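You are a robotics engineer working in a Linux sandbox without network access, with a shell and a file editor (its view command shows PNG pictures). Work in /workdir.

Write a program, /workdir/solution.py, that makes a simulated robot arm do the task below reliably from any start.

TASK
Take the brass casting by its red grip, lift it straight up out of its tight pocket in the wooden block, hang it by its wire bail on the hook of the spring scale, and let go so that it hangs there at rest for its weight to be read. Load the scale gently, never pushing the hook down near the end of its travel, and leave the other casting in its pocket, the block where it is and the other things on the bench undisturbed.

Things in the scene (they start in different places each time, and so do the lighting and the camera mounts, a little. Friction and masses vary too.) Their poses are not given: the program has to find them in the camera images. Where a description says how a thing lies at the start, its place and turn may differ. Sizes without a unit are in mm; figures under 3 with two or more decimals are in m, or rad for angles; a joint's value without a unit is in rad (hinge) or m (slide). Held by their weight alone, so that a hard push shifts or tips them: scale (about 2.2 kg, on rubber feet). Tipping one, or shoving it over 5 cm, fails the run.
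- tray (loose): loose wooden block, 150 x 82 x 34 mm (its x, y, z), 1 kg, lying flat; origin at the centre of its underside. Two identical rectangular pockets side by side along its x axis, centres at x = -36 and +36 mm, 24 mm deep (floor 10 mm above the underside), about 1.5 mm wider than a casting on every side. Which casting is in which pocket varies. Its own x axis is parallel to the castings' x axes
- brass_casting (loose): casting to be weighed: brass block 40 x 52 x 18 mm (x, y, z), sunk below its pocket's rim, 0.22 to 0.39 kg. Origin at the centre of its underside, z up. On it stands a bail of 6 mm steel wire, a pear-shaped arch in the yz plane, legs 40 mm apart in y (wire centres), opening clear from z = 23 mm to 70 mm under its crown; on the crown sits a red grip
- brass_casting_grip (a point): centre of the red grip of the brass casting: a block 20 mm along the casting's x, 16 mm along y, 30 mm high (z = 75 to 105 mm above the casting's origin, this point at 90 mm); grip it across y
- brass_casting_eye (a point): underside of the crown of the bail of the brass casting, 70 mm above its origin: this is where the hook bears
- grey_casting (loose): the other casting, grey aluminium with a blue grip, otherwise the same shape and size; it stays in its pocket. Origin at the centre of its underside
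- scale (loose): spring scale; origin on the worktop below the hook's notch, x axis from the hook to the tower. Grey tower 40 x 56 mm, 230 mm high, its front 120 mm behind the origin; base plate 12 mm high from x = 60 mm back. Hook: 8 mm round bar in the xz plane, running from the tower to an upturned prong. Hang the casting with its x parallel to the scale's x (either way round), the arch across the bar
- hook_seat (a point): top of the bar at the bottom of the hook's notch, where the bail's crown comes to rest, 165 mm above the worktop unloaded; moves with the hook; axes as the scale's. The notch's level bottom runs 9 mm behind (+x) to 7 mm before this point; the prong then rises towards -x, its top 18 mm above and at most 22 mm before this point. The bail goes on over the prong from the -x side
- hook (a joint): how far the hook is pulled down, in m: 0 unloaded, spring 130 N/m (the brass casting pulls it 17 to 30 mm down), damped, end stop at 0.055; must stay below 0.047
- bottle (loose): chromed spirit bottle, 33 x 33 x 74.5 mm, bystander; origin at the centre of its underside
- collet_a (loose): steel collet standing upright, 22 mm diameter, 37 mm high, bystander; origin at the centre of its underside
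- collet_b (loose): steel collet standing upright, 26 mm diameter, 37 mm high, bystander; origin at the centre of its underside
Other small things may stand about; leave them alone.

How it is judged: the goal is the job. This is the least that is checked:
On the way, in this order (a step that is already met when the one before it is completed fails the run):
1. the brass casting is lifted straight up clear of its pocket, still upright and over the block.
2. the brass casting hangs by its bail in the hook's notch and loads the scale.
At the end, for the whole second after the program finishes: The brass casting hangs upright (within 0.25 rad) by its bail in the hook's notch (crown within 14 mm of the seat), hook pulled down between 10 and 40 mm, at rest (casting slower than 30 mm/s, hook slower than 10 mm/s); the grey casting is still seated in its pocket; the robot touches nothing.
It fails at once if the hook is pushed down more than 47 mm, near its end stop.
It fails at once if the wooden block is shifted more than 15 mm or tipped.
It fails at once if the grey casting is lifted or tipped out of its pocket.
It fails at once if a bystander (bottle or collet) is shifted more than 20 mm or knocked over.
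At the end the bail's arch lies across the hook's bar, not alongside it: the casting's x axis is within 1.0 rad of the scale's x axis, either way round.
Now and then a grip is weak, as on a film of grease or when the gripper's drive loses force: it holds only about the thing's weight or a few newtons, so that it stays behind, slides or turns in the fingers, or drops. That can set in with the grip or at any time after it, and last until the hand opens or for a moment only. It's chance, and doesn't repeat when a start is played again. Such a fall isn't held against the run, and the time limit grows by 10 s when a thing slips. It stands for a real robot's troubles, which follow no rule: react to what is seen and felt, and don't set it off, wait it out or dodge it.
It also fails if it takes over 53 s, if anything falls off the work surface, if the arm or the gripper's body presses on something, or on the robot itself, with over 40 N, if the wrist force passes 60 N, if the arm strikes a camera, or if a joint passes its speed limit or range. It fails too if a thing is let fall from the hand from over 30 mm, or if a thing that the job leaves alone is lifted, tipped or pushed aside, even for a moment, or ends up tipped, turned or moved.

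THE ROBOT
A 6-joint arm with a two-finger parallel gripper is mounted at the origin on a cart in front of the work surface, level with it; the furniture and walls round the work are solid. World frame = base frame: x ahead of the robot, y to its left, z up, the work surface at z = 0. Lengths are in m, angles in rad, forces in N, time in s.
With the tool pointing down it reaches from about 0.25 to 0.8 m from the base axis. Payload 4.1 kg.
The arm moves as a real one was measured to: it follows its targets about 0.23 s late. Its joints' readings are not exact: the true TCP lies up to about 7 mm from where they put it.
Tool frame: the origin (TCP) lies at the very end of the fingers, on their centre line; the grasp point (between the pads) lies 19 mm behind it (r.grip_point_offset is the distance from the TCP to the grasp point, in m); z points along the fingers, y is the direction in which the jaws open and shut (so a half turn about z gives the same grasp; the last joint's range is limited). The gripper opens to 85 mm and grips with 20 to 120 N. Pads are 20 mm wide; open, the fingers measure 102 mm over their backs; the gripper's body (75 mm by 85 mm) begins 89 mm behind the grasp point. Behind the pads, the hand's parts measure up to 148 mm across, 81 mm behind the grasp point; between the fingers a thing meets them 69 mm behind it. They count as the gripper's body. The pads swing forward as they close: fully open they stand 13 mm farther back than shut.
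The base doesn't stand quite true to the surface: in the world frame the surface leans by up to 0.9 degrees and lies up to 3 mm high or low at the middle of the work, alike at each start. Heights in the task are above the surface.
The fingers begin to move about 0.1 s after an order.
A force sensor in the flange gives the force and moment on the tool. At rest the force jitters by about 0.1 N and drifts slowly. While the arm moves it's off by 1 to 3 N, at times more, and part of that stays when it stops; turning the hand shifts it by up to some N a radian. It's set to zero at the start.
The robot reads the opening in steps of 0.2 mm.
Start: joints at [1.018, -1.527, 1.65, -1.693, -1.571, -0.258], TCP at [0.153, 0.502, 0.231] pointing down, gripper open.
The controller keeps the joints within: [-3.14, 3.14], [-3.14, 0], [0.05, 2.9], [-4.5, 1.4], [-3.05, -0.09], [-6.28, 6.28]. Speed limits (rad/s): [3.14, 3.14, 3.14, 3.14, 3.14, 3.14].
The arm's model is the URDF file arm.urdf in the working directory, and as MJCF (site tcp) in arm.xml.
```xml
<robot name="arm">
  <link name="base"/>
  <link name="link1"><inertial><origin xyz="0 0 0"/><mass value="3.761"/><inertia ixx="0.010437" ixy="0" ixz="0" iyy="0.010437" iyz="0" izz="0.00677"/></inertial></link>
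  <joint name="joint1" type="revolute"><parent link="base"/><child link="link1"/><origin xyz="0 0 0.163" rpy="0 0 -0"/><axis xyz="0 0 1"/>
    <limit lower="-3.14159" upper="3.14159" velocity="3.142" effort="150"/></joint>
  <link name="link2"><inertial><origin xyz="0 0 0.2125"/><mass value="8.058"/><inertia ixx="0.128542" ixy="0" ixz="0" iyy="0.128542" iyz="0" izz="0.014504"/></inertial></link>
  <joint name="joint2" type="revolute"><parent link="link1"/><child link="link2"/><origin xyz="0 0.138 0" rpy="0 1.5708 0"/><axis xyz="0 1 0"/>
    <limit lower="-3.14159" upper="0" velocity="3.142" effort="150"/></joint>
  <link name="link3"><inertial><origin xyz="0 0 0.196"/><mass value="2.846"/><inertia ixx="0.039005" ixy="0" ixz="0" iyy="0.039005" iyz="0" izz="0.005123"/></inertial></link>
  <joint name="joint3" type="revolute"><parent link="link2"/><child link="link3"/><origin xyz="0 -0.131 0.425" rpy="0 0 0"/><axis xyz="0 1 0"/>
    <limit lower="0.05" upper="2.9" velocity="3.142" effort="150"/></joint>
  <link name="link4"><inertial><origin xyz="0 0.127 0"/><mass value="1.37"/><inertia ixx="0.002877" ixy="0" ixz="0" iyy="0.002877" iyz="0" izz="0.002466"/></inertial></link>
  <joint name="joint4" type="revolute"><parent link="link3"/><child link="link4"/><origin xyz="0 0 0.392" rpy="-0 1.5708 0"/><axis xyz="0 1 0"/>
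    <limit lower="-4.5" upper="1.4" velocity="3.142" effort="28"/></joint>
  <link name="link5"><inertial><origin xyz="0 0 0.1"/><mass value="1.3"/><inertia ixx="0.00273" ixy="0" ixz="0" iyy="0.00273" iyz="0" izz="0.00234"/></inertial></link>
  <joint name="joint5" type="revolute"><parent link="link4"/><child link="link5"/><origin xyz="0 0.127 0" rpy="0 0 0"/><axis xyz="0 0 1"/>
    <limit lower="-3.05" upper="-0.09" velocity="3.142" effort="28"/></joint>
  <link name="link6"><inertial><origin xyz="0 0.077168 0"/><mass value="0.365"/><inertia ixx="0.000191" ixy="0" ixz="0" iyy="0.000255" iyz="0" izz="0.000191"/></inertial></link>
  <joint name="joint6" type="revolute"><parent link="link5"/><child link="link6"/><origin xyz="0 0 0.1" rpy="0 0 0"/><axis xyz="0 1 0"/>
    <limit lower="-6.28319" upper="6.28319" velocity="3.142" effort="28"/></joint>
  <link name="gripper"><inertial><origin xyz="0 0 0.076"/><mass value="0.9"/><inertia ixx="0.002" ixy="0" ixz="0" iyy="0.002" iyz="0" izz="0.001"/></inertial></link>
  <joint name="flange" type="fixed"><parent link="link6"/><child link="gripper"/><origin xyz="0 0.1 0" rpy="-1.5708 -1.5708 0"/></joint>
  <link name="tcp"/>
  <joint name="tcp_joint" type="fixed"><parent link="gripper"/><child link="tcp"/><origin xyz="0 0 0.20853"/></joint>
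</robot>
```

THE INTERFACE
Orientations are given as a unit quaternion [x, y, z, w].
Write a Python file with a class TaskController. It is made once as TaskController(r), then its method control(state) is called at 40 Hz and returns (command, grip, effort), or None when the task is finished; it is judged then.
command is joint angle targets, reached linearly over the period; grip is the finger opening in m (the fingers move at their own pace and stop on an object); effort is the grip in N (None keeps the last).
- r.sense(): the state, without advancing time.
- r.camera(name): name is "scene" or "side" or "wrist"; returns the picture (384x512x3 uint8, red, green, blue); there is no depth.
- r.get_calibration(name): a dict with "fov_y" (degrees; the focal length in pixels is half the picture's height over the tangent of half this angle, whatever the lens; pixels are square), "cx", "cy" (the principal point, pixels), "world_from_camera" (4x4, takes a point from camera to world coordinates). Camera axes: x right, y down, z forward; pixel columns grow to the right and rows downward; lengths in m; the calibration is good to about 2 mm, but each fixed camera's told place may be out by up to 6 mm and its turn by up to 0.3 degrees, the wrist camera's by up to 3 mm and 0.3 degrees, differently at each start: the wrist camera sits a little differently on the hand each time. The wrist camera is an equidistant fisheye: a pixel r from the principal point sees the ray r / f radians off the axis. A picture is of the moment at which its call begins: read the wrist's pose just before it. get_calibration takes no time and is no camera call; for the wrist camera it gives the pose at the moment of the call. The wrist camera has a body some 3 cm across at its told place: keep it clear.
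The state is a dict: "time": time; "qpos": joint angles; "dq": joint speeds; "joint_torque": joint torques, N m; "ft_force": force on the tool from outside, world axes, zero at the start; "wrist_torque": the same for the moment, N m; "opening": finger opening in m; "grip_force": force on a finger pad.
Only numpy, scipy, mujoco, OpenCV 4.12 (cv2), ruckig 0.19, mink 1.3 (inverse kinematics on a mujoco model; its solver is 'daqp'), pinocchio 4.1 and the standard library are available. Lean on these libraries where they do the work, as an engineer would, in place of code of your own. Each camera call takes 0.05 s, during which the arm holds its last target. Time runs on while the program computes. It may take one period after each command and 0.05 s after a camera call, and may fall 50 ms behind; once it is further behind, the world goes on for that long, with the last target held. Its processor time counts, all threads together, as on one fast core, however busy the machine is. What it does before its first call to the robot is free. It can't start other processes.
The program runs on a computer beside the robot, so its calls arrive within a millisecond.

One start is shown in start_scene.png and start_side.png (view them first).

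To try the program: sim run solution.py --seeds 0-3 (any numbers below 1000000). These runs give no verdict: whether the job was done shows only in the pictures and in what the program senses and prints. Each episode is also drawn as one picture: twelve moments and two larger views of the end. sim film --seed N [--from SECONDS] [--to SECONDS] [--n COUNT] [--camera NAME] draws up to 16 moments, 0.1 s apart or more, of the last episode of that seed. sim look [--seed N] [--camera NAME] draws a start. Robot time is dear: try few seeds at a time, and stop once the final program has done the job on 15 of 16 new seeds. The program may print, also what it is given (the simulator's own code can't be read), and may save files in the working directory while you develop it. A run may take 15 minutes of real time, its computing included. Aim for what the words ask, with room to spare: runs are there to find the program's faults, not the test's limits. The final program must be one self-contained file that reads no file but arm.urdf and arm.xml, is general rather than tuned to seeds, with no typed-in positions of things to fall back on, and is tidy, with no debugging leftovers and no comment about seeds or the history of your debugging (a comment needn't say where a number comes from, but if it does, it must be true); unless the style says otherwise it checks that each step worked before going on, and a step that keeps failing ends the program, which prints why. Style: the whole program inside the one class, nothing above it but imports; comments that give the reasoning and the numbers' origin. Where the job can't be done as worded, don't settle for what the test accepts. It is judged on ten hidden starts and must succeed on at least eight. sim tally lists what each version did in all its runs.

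```bash
cd /workdir; ls -la; cat arm.xml; sim --help; nproc
```

View /workdir/start_scene.png

View /workdir/start_side.png

```text
total 632
drwxr-xr-x  3 agent agent   4096 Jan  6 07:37 .
drwxr-xr-x 23 root  root    4096 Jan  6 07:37 ..
-rw-r--r--  1 agent agent   2854 Jan  1  1970 arm.urdf
-rw-r--r--  1 agent agent   1909 Jan  1  1970 arm.xml
drwxr-xr-x  2 agent agent   4096 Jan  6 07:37 pics
-rw-r--r--  1 agent agent 309443 Jan  1  1970 start_scene.png
-rw-r--r--  1 agent agent 312470 Jan  1  1970 start_side.png
<mujoco model="arm">
  <compiler angle="radian" eulerseq="XYZ"/>
  <worldbody>
    <body name="link1" pos="0 0 0.163" euler="0 0 -0">
      <joint name="joint1" axis="0 0 1" range="-3.14159 3.14159" armature="2.92"/>
      <inertial pos="0 0 0" mass="3.761" fullinertia="0.010437 0.010437 0.00677 0 0 0"/>
      <body name="link2" pos="0 0.138 0" euler="0 1.5708 0">
        <joint name="joint2" axis="0 1 0" range="-3.14159 0" armature="2.92"/>
        <inertial pos="0 0 0.2125" mass="8.058" fullinertia="0.128542 0.128542 0.014504 0 0 0"/>
        <body name="link3" pos="0 -0.131 0.425" euler="0 0 0">
          <joint name="joint3" axis="0 1 0" range="0.05 2.9" armature="2.59"/>
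          <inertial pos="0 0 0.196" mass="2.846" fullinertia="0.039005 0.039005 0.005123 0 0 0"/>
          <body name="link4" pos="0 0 0.392" euler="-0 1.5708 0">
            <joint name="joint4" axis="0 1 0" range="-4.5 1.4" armature="0.303"/>
            <inertial pos="0 0.127 0" mass="1.37" fullinertia="0.002877 0.002877 0.002466 0 0 0"/>
            <body name="link5" pos="0 0.127 0" euler="0 0 0">
              <joint name="joint5" axis="0 0 1" range="-3.05 -0.09" armature="0.298"/>
              <inertial pos="0 0 0.1" mass="1.3" fullinertia="0.00273 0.00273 0.00234 0 0 0"/>
              <body name="link6" pos="0 0 0.1" euler="0 0 0">
                <joint name="joint6" axis="0 1 0" range="-6.28319 6.28319" armature="0.292"/>
                <inertial pos="0 0.077168 0" mass="0.365" fullinertia="0.000191 0.000255 0.000191 0 0 0"/>
                <body name="gripper" pos="0 0.1 0" euler="-1.5708 -1.5708 0">
                  <inertial pos="0 0 0.076" mass="0.9" diaginertia="0.002 0.002 0.001"/>
                  <site name="tcp" pos="0 0 0.20853"/>
                </body>
              </body>
            </body>
          </body>
        </body>
      </body>
    </body>
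  </worldbody>
</mujoco>usage: sim [-h] {run,look,film,tally} ...

positional arguments:
  {run,look,film,tally}

options:
  -h, --help            show this help message and exit
4
```

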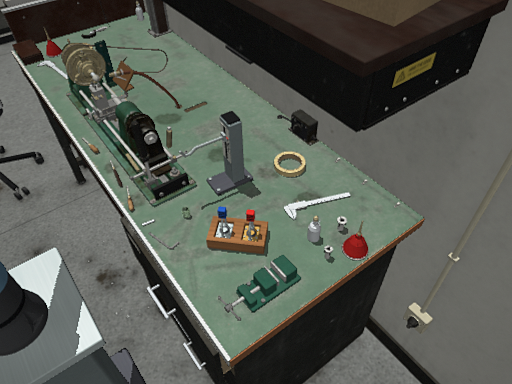

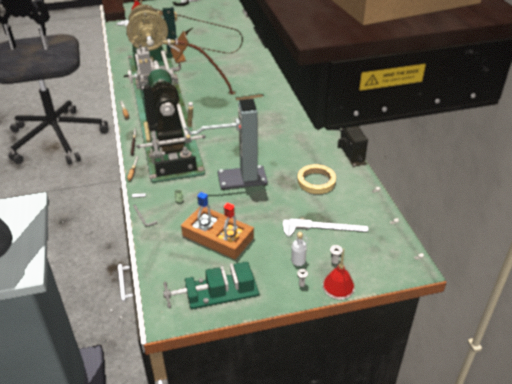

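```bash
cd /workdir; sim run -h; sim look -h; sim film -h; sim tally -h; sim tally; ls pics; python -c "import cv2,mujoco,mink,ruckig;print(mujoco.__version__)"; python -c "import matplotlib"
```

```bash
cd /workdir; for s in 1 2 3 4 5 6; do sim look --seed $s; done; sim look --seed 1 --camera wrist; ls pics
```

```text
usage: sim run [-h] [--seeds SEEDS] [--film] program

positional arguments:
  program

options:
  -h, --help     show this help message and exit
  --seeds SEEDS
  --film
usage: sim look [-h] [--seed SEED] [--camera CAMERA]

options:
  -h, --help       show this help message and exit
  --seed SEED
  --camera CAMERA
usage: sim film [-h] [--seed SEED] [--from START] [--to STOP] [--n N]
                [--camera CAMERA]

options:
  -h, --help       show this help message and exit
  --seed SEED
  --from START
  --to STOP
  --n N
  --camera CAMERA
usage: sim tally [-h] [program]

positional arguments:
  program

options:
  -h, --help  show this help message and exit
no runs yet
3.10.0
Traceback (most recent call last):
  File "<string>", line 1, in <module>
    import matplotlib
ModuleNotFoundError: No module named 'matplotlib'
```

```text
picture: /workdir/pics/look_1.png
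picture: /workdir/pics/look_2.png
picture: /workdir/pics/look_3.png
picture: /workdir/pics/look_4.png
picture: /workdir/pics/look_5.png
picture: /workdir/pics/look_6.png
picture: /workdir/pics/look_7.png
look_1.png
look_2.png
look_3.png
look_4.png
look_5.png
look_6.png
look_7.png
```

```bash
cd /workdir; python -c "
import cv2,numpy as np
im=[cv2.imread(f'pics/look_{i}.png') for i in range(1,8)]
print([i.shape for i in im])
cv2.imwrite('m.png',np.vstack([np.hstack(im[0:3]),np.hstack(im[3:6])]))
"
```

View /workdir/m.png

View /workdir/pics/look_7.png

```text
[(384, 512, 3), (384, 512, 3), (384, 512, 3), (384, 512, 3), (384, 512, 3), (384, 512, 3), (384, 512, 3)]
```

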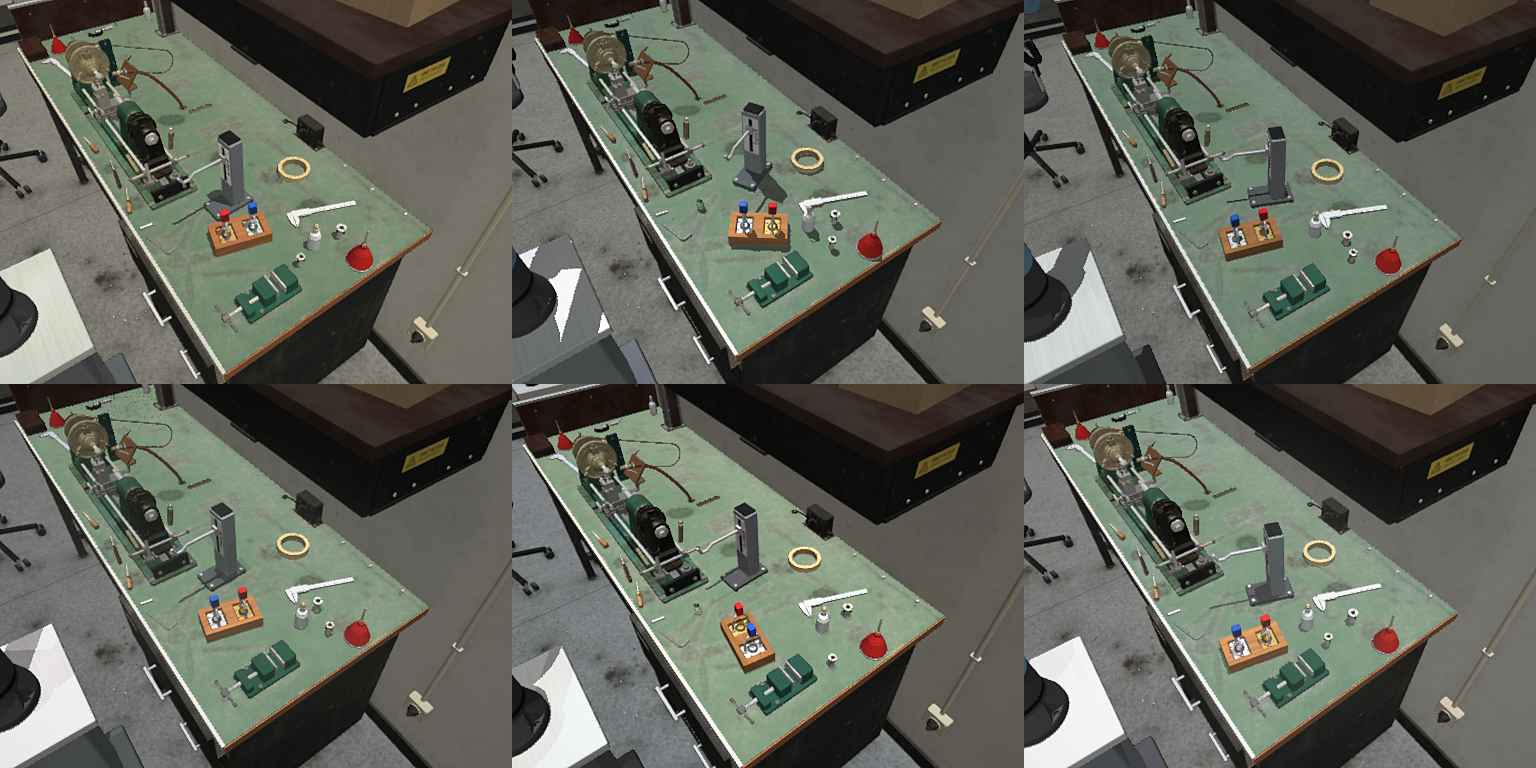

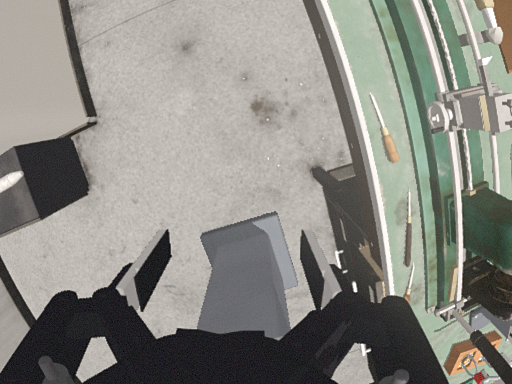

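```bash
cd /workdir; mkdir -p d; cat > p0.py <<'E'
import numpy as np, pickle, time, os
class TaskController:
    def __init__(s,r):
        s.r=r
        o={}
        for n in ['scene','side','wrist']:
            c=r.get_calibration(n); o[n]=(r.camera(n),c)
        o['st']=r.sense()
        i=len([f for f in os.listdir('d') if f.startswith('s0_')])
        pickle.dump(o,open(f'd/s0_{i}_{os.getpid()}.pkl','wb'))
        np.set_printoptions(precision=4,suppress=True)
        for n in ['scene','side','wrist']: print(n,o[n][1])
        print(o['st'], r.grip_point_offset, [a for a in dir(r) if a[0]!='_'])
    def control(s,st): return None
E
sim run p0.py --seeds 1-2; ls d pics
```

```text
seed 1: ran (1.45 s)
  peaks (forces smoothed over 0.04 s; joint_speed as a share of its limit): {'wrist_N': 0.03, 'joint_speed': 0.0}
  printed:
    scene {'fov_y': 49.91274060000696, 'cx': 258.7809088176767, 'cy': 195.22480209883784, 'world_from_camera': array([[ 0.8174, -0.4143,  0.4003,  0.2222],
           [-0.5761, -0.5958,  0.5596, -0.6659],
           [ 0.0067, -0.688 , -0.7257,  0.861 ],
           [ 0.    ,  0.    ,  0.    ,  1.    ]])}
    side {'fov_y': 36.77406357381505, 'cx': 243.85273765293687, 'cy': 190.02582494178887, 'world_from_camera': array([[ 0.9747, -0.1522,  0.1636,  0.3903],
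           [-0.2234, -0.654 ,  0.7227, -1.0751],
           [-0.003 , -0.741 , -0.6715,  0.9889],
           [ 0.    ,  0.    ,  0.    ,  1.    ]])}
    wrist {'fov_y': 65.70646984690485, 'cx': 251.5088618464198, 'cy': 194.42731202815978, 'world_from_camera': array([[ 0.9571, -0.2792, -0.0782,  0.1858],
           [-0.2899, -0.9227, -0.2541,  0.5747],
           [-0.0013,  0.2658, -0.964 ,  0.4192],
           [ 0.    ,  0.    ,  0.    ,  1.    ]])}
    {'time': 0.15, 'qpos': array([ 1.0179, -1.5271,  1.6496, -1.6932, -1.5708, -0.2581]), 'dq': array([-0.    , -0.0013, -0.002 ,  0.0005, -0.    ,  0.0022]), 'joint_torque': array([  0.0669, -24.5711, -22.9837,  -2.5141,   0.0298,   0.0083]), 'ft_force': array([ 0.1323, -0.0149,  0.0137]), 'wrist_torque': array([ 0.0108, -0.0005,  0.0004]), 'grip_force': 0.0, 'opening': 0.0855} 0.0188 ['IKError', 'camera', 'get_calibration', 'grip_point_offset', 'sense']
seed 2: ran (1.45 s)
  peaks (forces smoothed over 0.04 s; joint_speed as a share of its limit): {'wrist_N': 0.03, 'joint_speed': 0.0}
  printed:
    scene {'fov_y': 49.91274060000696, 'cx': 258.7809088176767, 'cy': 195.22480209883784, 'world_from_camera': array([[ 0.8233, -0.4099,  0.3927,  0.2013],
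           [-0.5675, -0.6085,  0.5546, -0.6845],
           [ 0.0116, -0.6795, -0.7336,  0.8671],
           [ 0.    ,  0.    ,  0.    ,  1.    ]])}
    side {'fov_y': 36.77406357381505, 'cx': 243.85273765293687, 'cy': 190.02582494178887, 'world_from_camera': array([[ 0.973 , -0.1531,  0.1724,  0.3954],
           [-0.2305, -0.6219,  0.7484, -1.0802],
           [-0.0074, -0.7679, -0.6405,  0.9841],
           [ 0.    ,  0.    ,  0.    ,  1.    ]])}
    wrist {'fov_y': 65.70646984690485, 'cx': 251.5088618464198, 'cy': 194.42731202815978, 'world_from_camera': array([[ 0.9571, -0.2792, -0.0782,  0.1858],
           [-0.2899, -0.9227, -0.2541,  0.5747],
           [-0.0013,  0.2658, -0.964 ,  0.4192],
           [ 0.    ,  0.    ,  0.    ,  1.    ]])}
    {'time': 0.15, 'qpos': array([ 1.0179, -1.5271,  1.6496, -1.6932, -1.5708, -0.2581]), 'dq': array([-0.001 ,  0.0009, -0.0012,  0.0012,  0.0002,  0.0005]), 'joint_torque': array([  0.0902, -24.6279, -22.9792,  -2.5188,   0.0034,  -0.0101]), 'ft_force': array([-0.0959,  0.0368,  0.0651]), 'wrist_torque': array([0.0021, 0.0022, 0.0002]), 'grip_force': 0.0, 'opening': 0.0855} 0.0188 ['IKError', 'camera', 'get_calibration', 'grip_point_offset', 'sense']
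2 run
d:
s0_0_1064.pkl
s0_1_1063.pkl

pics:
look_1.png
look_2.png
look_3.png
look_4.png
look_5.png
look_6.png
look_7.png
```

```bash
cd /workdir; cat > u.py <<'E'
import numpy as np, pickle, mujoco, cv2, glob
np.set_printoptions(precision=4,suppress=True,linewidth=160)
m=mujoco.MjModel.from_xml_path('arm.xml'); d=mujoco.MjData(m)
def fk(q):
    d.qpos[:]=q; mujoco.mj_kinematics(m,d); T=np.eye(4); T[:3,:3]=d.site_xmat[0].reshape(3,3); T[:3,3]=d.site_xpos[0]; return T
def ray(c,uv,fish=False):
    f=192/np.tan(np.radians(c['fov_y'])/2); x=(np.array(uv,float)-[c['cx'],c['cy']])/f
    if fish:
        r=np.linalg.norm(x); v=np.r_[x/r*np.sin(r),np.cos(r)]
    else: v=np.r_[x,1]
    T=c['world_from_camera']; return T[:3,3],T[:3,:3]@v
def onz(c,uv,z,fish=False):
    o,v=ray(c,uv,fish); return o+v*(z-o[2])/v[2]
E
python -c "
from u import *
o=pickle.load(open('d/s0_0_1064.pkl','rb'))
T=fk(o['st']['qpos']);print(T);print(np.linalg.inv(T)@o['wrist'][1]['world_from_camera'])
for f in sorted(glob.glob('d/s0*')):
  o=pickle.load(open(f,'rb'))
  cv2.imwrite(f[:-4]+'.png',np.hstack([cv2.resize(o[n][0][80:330,120:400,::-1],None,fx=3.5,fy=3.5,interpolation=cv2.INTER_CUBIC) for n in ['scene','side']]))
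o=pickle.load(open('d/s0_0_1064.pkl','rb'));c=o['scene'][1];print(c)
for uv,z in [((224,215),.1),((229,137),.23),((265,295),.03),((360,260),0),((145,135),.12),((170,190),0.02),((372,135),.2),((90,65),.15),((293,168),0)]: print(uv,onz(c,uv,z))
"; ls d
```

View /workdir/d/s0_0_1064.png

View /workdir/d/s0_1_1063.png

```text
[[ 0.2906  0.9569 -0.      0.1525]
 [ 0.9569 -0.2906 -0.0001  0.5023]
 [-0.0001 -0.     -1.      0.2312]
 [ 0.      0.      0.      1.    ]]
[[ 0.0007 -0.964  -0.2658  0.0789]
 [ 1.      0.001  -0.001   0.0108]
 [ 0.0012 -0.2658  0.964  -0.188 ]
 [ 0.      0.      0.      1.    ]]
{'fov_y': 49.91274060000696, 'cx': 258.7809088176767, 'cy': 195.22480209883784, 'world_from_camera': array([[ 0.8233, -0.4099,  0.3927,  0.2013],
       [-0.5675, -0.6085,  0.5546, -0.6845],
       [ 0.0116, -0.6795, -0.7336,  0.8671],
       [ 0.    ,  0.    ,  0.    ,  1.    ]])}
(224, 215) [ 0.5049 -0.1112  0.1   ]
(229, 137) [ 0.5916 -0.0045  0.23  ]
(265, 295) [ 0.4866 -0.3125  0.03  ]
(360, 260) [ 0.7504 -0.3533  0.    ]
(145, 135) [0.4655 0.2529 0.12  ]
(170, 190) [0.4583 0.1125 0.02  ]
(372, 135) [ 0.9183 -0.1691  0.2   ]
(90, 65) [0.455  0.6555 0.15  ]
(293, 168) [0.8166 0.006  0.    ]
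s0_0_1064.pkl
s0_0_1064.png
s0_1_1063.pkl
s0_1_1063.png
```

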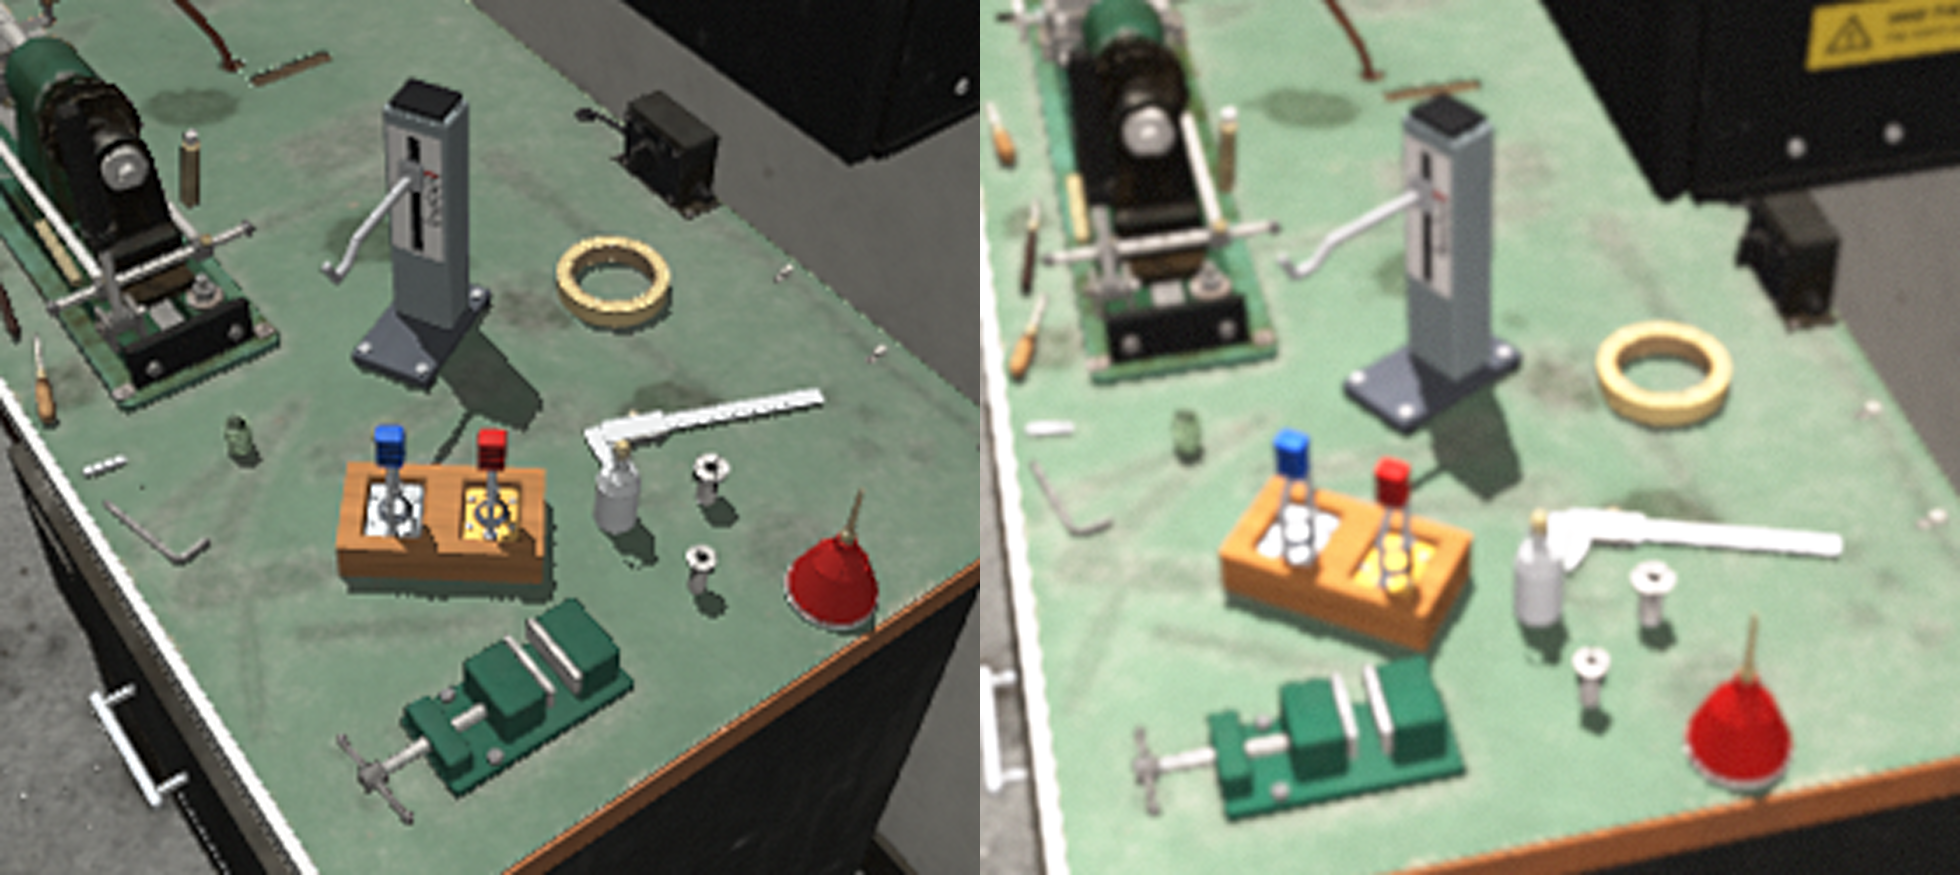

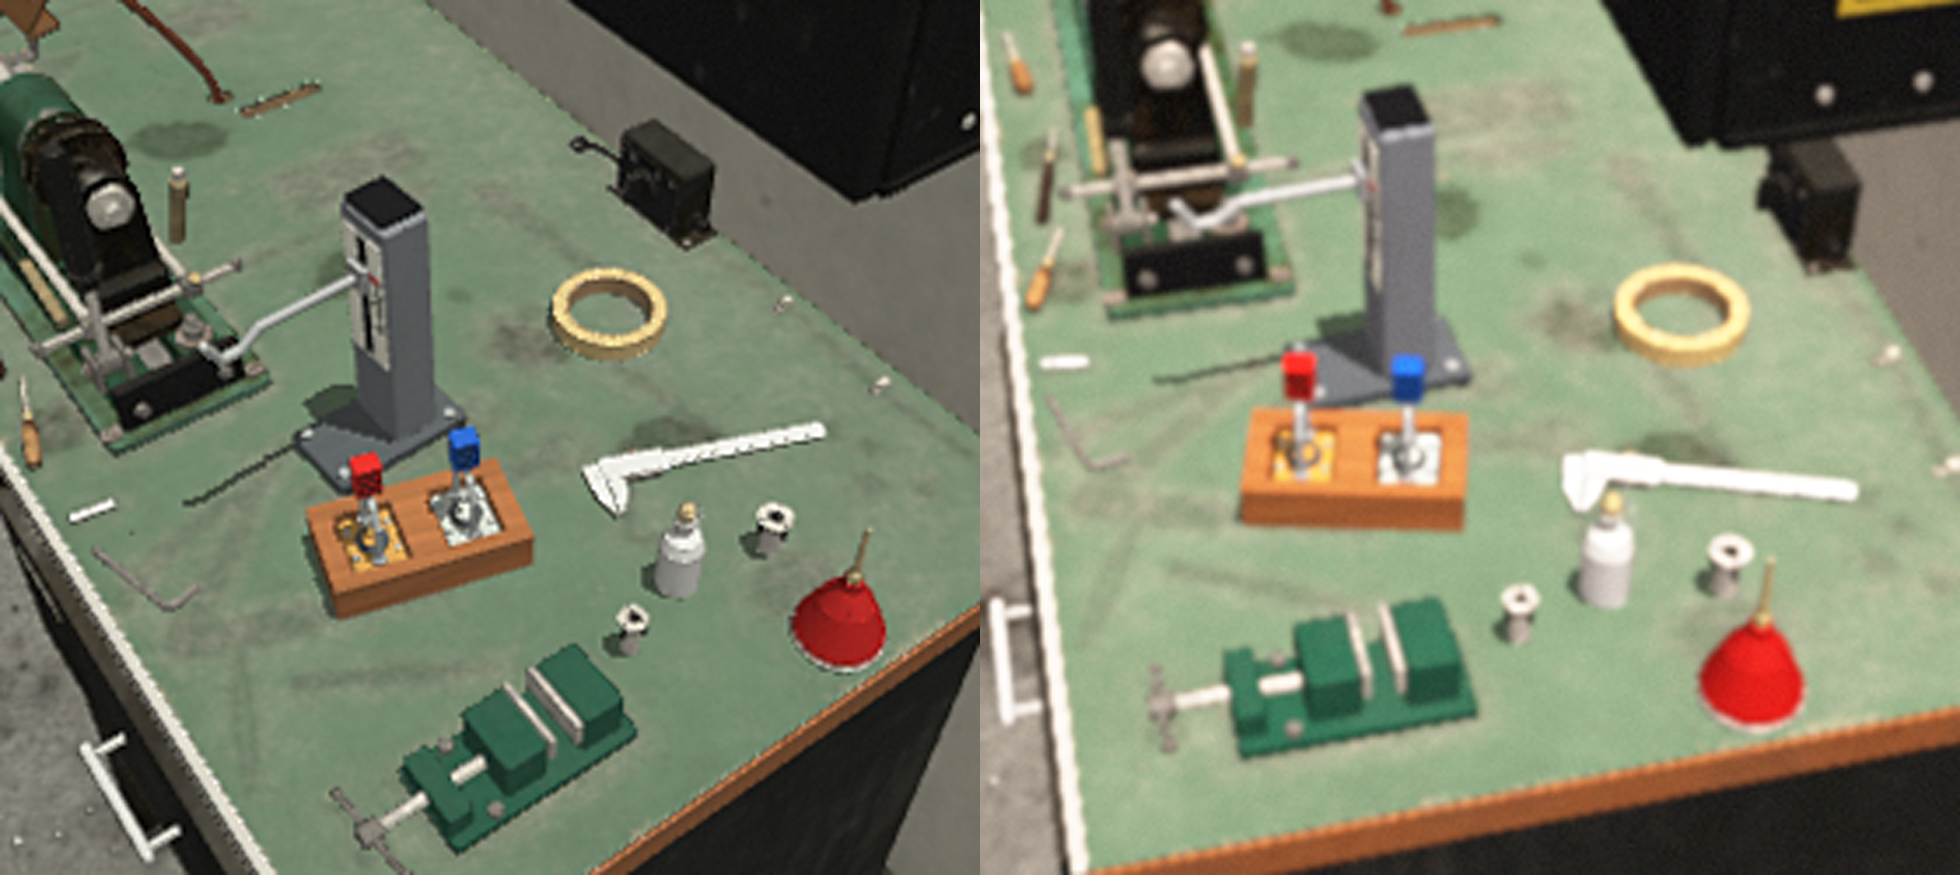

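```bash
cd /workdir; cat > p1.py <<'E'
import numpy as np, pickle, time, os, cv2, mujoco, mink, ruckig
from scipy.spatial.transform import Rotation as Rot
class TaskController:
    def __init__(s,r):
        s.m=mujoco.MjModel.from_xml_path('arm.xml'); s.cfg=mink.Configuration(s.m)
        s.task=mink.FrameTask('tcp','site',1.0,1.0)
        s.r=r; s.st=r.sense(); s.q=s.st['qpos'].copy(); s.cfg.update(s.q)
        s.T=s.cfg.get_transform_frame_to_world('tcp','site').as_matrix()
        s.grip=.085; s.log=[]; s.shots=[]; s.g=s.run()
    def control(s,st):
        s.st=st; s.log.append((st,s.T.copy()))
        try: next(s.g)
        except StopIteration:
            pickle.dump((s.shots,s.log),open(f'd/p1_{s.tag}.pkl','wb')); print(s.tag); return None
        return s.q,s.grip,60
    def go(s,T):
        s.task.set_target(mink.SE3.from_matrix(T))
        for i in range(3): s.cfg.integrate_inplace(mink.solve_ik(s.cfg,[s.task],1.,'daqp',1e-9),1.)
        s.q=s.cfg.q.copy(); s.T=T
    def pose(s,p,yaw,tilt=0):
        T=np.eye(4); T[:3,:3]=Rot.from_euler('ZYX',[yaw,tilt,np.pi]).as_matrix(); T[:3,3]=p; return T
    def move(s,T,v=.4,a=1.):
        A=s.T.copy(); dp=T[:3,3]-A[:3,3]; w=Rot.from_matrix(T[:3,:3]@A[:3,:3].T).as_rotvec()
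        L=max(np.linalg.norm(dp),np.linalg.norm(w)*.25,1e-5)
        i=ruckig.InputParameter(1); i.target_position=[L]; i.max_velocity=[v]; i.max_acceleration=[a]; i.max_jerk=[8*a]
        tr=ruckig.Trajectory(1); ruckig.Ruckig(1).calculate(i,tr)
        for t in np.arange(.025,tr.duration+.025,.025):
            u=tr.at_time(min(t,tr.duration))[0][0]/L; B=np.eye(4); B[:3,3]=A[:3,3]+u*dp; B[:3,:3]=Rot.from_rotvec(u*w).as_matrix()@A[:3,:3]
            s.go(B); yield
    def wait(s,t):
        for i in range(int(t*40)): yield
    def shot(s,n):
        c=s.r.get_calibration(n); st=s.r.sense(); im=s.r.camera(n); s.shots.append((n,im,c,st)); return im,c
    def blobs(s,im,c,ch,z):
        a=im.astype(int); o=np.delete(a,ch,2).max(2); mk=((a[...,ch]>60)&(a[...,ch]>(2.6 if ch==0 else 1.5)*o)).astype(np.uint8)
        n,l,st,ce=cv2.connectedComponentsWithStats(mk); out=[]
        f=192/np.tan(np.radians(c['fov_y'])/2);T=c['world_from_camera']
        for k in range(1,n):
            if 25<st[k,4]<300:
                v=T[:3,:3]@np.r_[(ce[k]-[c['cx'],c['cy']])/f,1]; out.append(T[:3,3]+v*(z-T[2,3])/v[2])
        return out
    def run(s):
        im,c=s.shot('scene'); s.shot('side'); s.tag=int(im.sum())%1000
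        R,B=s.blobs(im,c,0,.1),s.blobs(im,c,2,.1)
        r,b=min(((r,b) for r in R for b in B),key=lambda x:abs(np.linalg.norm(x[0]-x[1])-.072)); print(r,b)
        d=b-r; yaw=(np.arctan2(d[1],d[0])+np.pi/2)%np.pi-np.pi/2
        T=s.T.copy();T[2,3]=.32; yield from s.move(T)
        for T in [s.pose([.46,0,.30],0),s.pose([.43,0,.26],0),s.pose([.45,-.08,.27],0.5),s.pose(r+[0,0,.12],yaw),s.pose(r+[0,0,.035],yaw)]:
            yield from s.move(T); yield from s.wait(.6); s.shot('wrist')
        s.grip=.016; yield from s.wait(1.); s.shot('wrist')
E
sim run p1.py --seeds 1-4; ls pics d
```

```text
seed 1: ran (11.62 s)
  peaks (forces smoothed over 0.04 s; joint_speed as a share of its limit): {'wrist_N': 1.16, 'joint_speed': 0.44}
  printed:
    [ 0.53476035 -0.08560707  0.1       ] [ 0.60487424 -0.10346157  0.1       ]
    997
seed 2: ran (11.85 s)
  peaks (forces smoothed over 0.04 s; joint_speed as a share of its limit): {'wrist_N': 1.16, 'joint_speed': 0.49}
  printed:
    [ 0.59279138 -0.13770282  0.1       ] [ 0.53361399 -0.09692314  0.1       ]
    743
seed 3: ran (11.65 s)
  peaks (forces smoothed over 0.04 s; joint_speed as a share of its limit): {'wrist_N': 1.16, 'joint_speed': 0.45}
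  printed:
    [ 0.54562519 -0.09317813  0.1       ] [ 0.47575035 -0.07372557  0.1       ]
    292
seed 4: ran (11.62 s)
  peaks (forces smoothed over 0.04 s; joint_speed as a share of its limit): {'wrist_N': 1.16, 'joint_speed': 0.43}
  printed:
    [ 0.56736852 -0.10536383  0.1       ] [ 0.4958272  -0.08882428  0.1       ]
    150
seed 1 drawn, picture: /workdir/pics/film_6_1.png
seed 2 drawn, picture: /workdir/pics/film_6_2.png
seed 3 drawn, picture: /workdir/pics/film_6_3.png
seed 4 drawn, picture: /workdir/pics/film_6_4.png
4 run
d:
p1_150.pkl
p1_292.pkl
p1_743.pkl
p1_997.pkl
s0_0_1064.pkl
s0_0_1064.png
s0_1_1063.pkl
s0_1_1063.png

pics:
film_6_1.png
film_6_2.png
film_6_3.png
film_6_4.png
look_1.png
look_2.png
look_3.png
look_4.png
look_5.png
look_6.png
look_7.png
```

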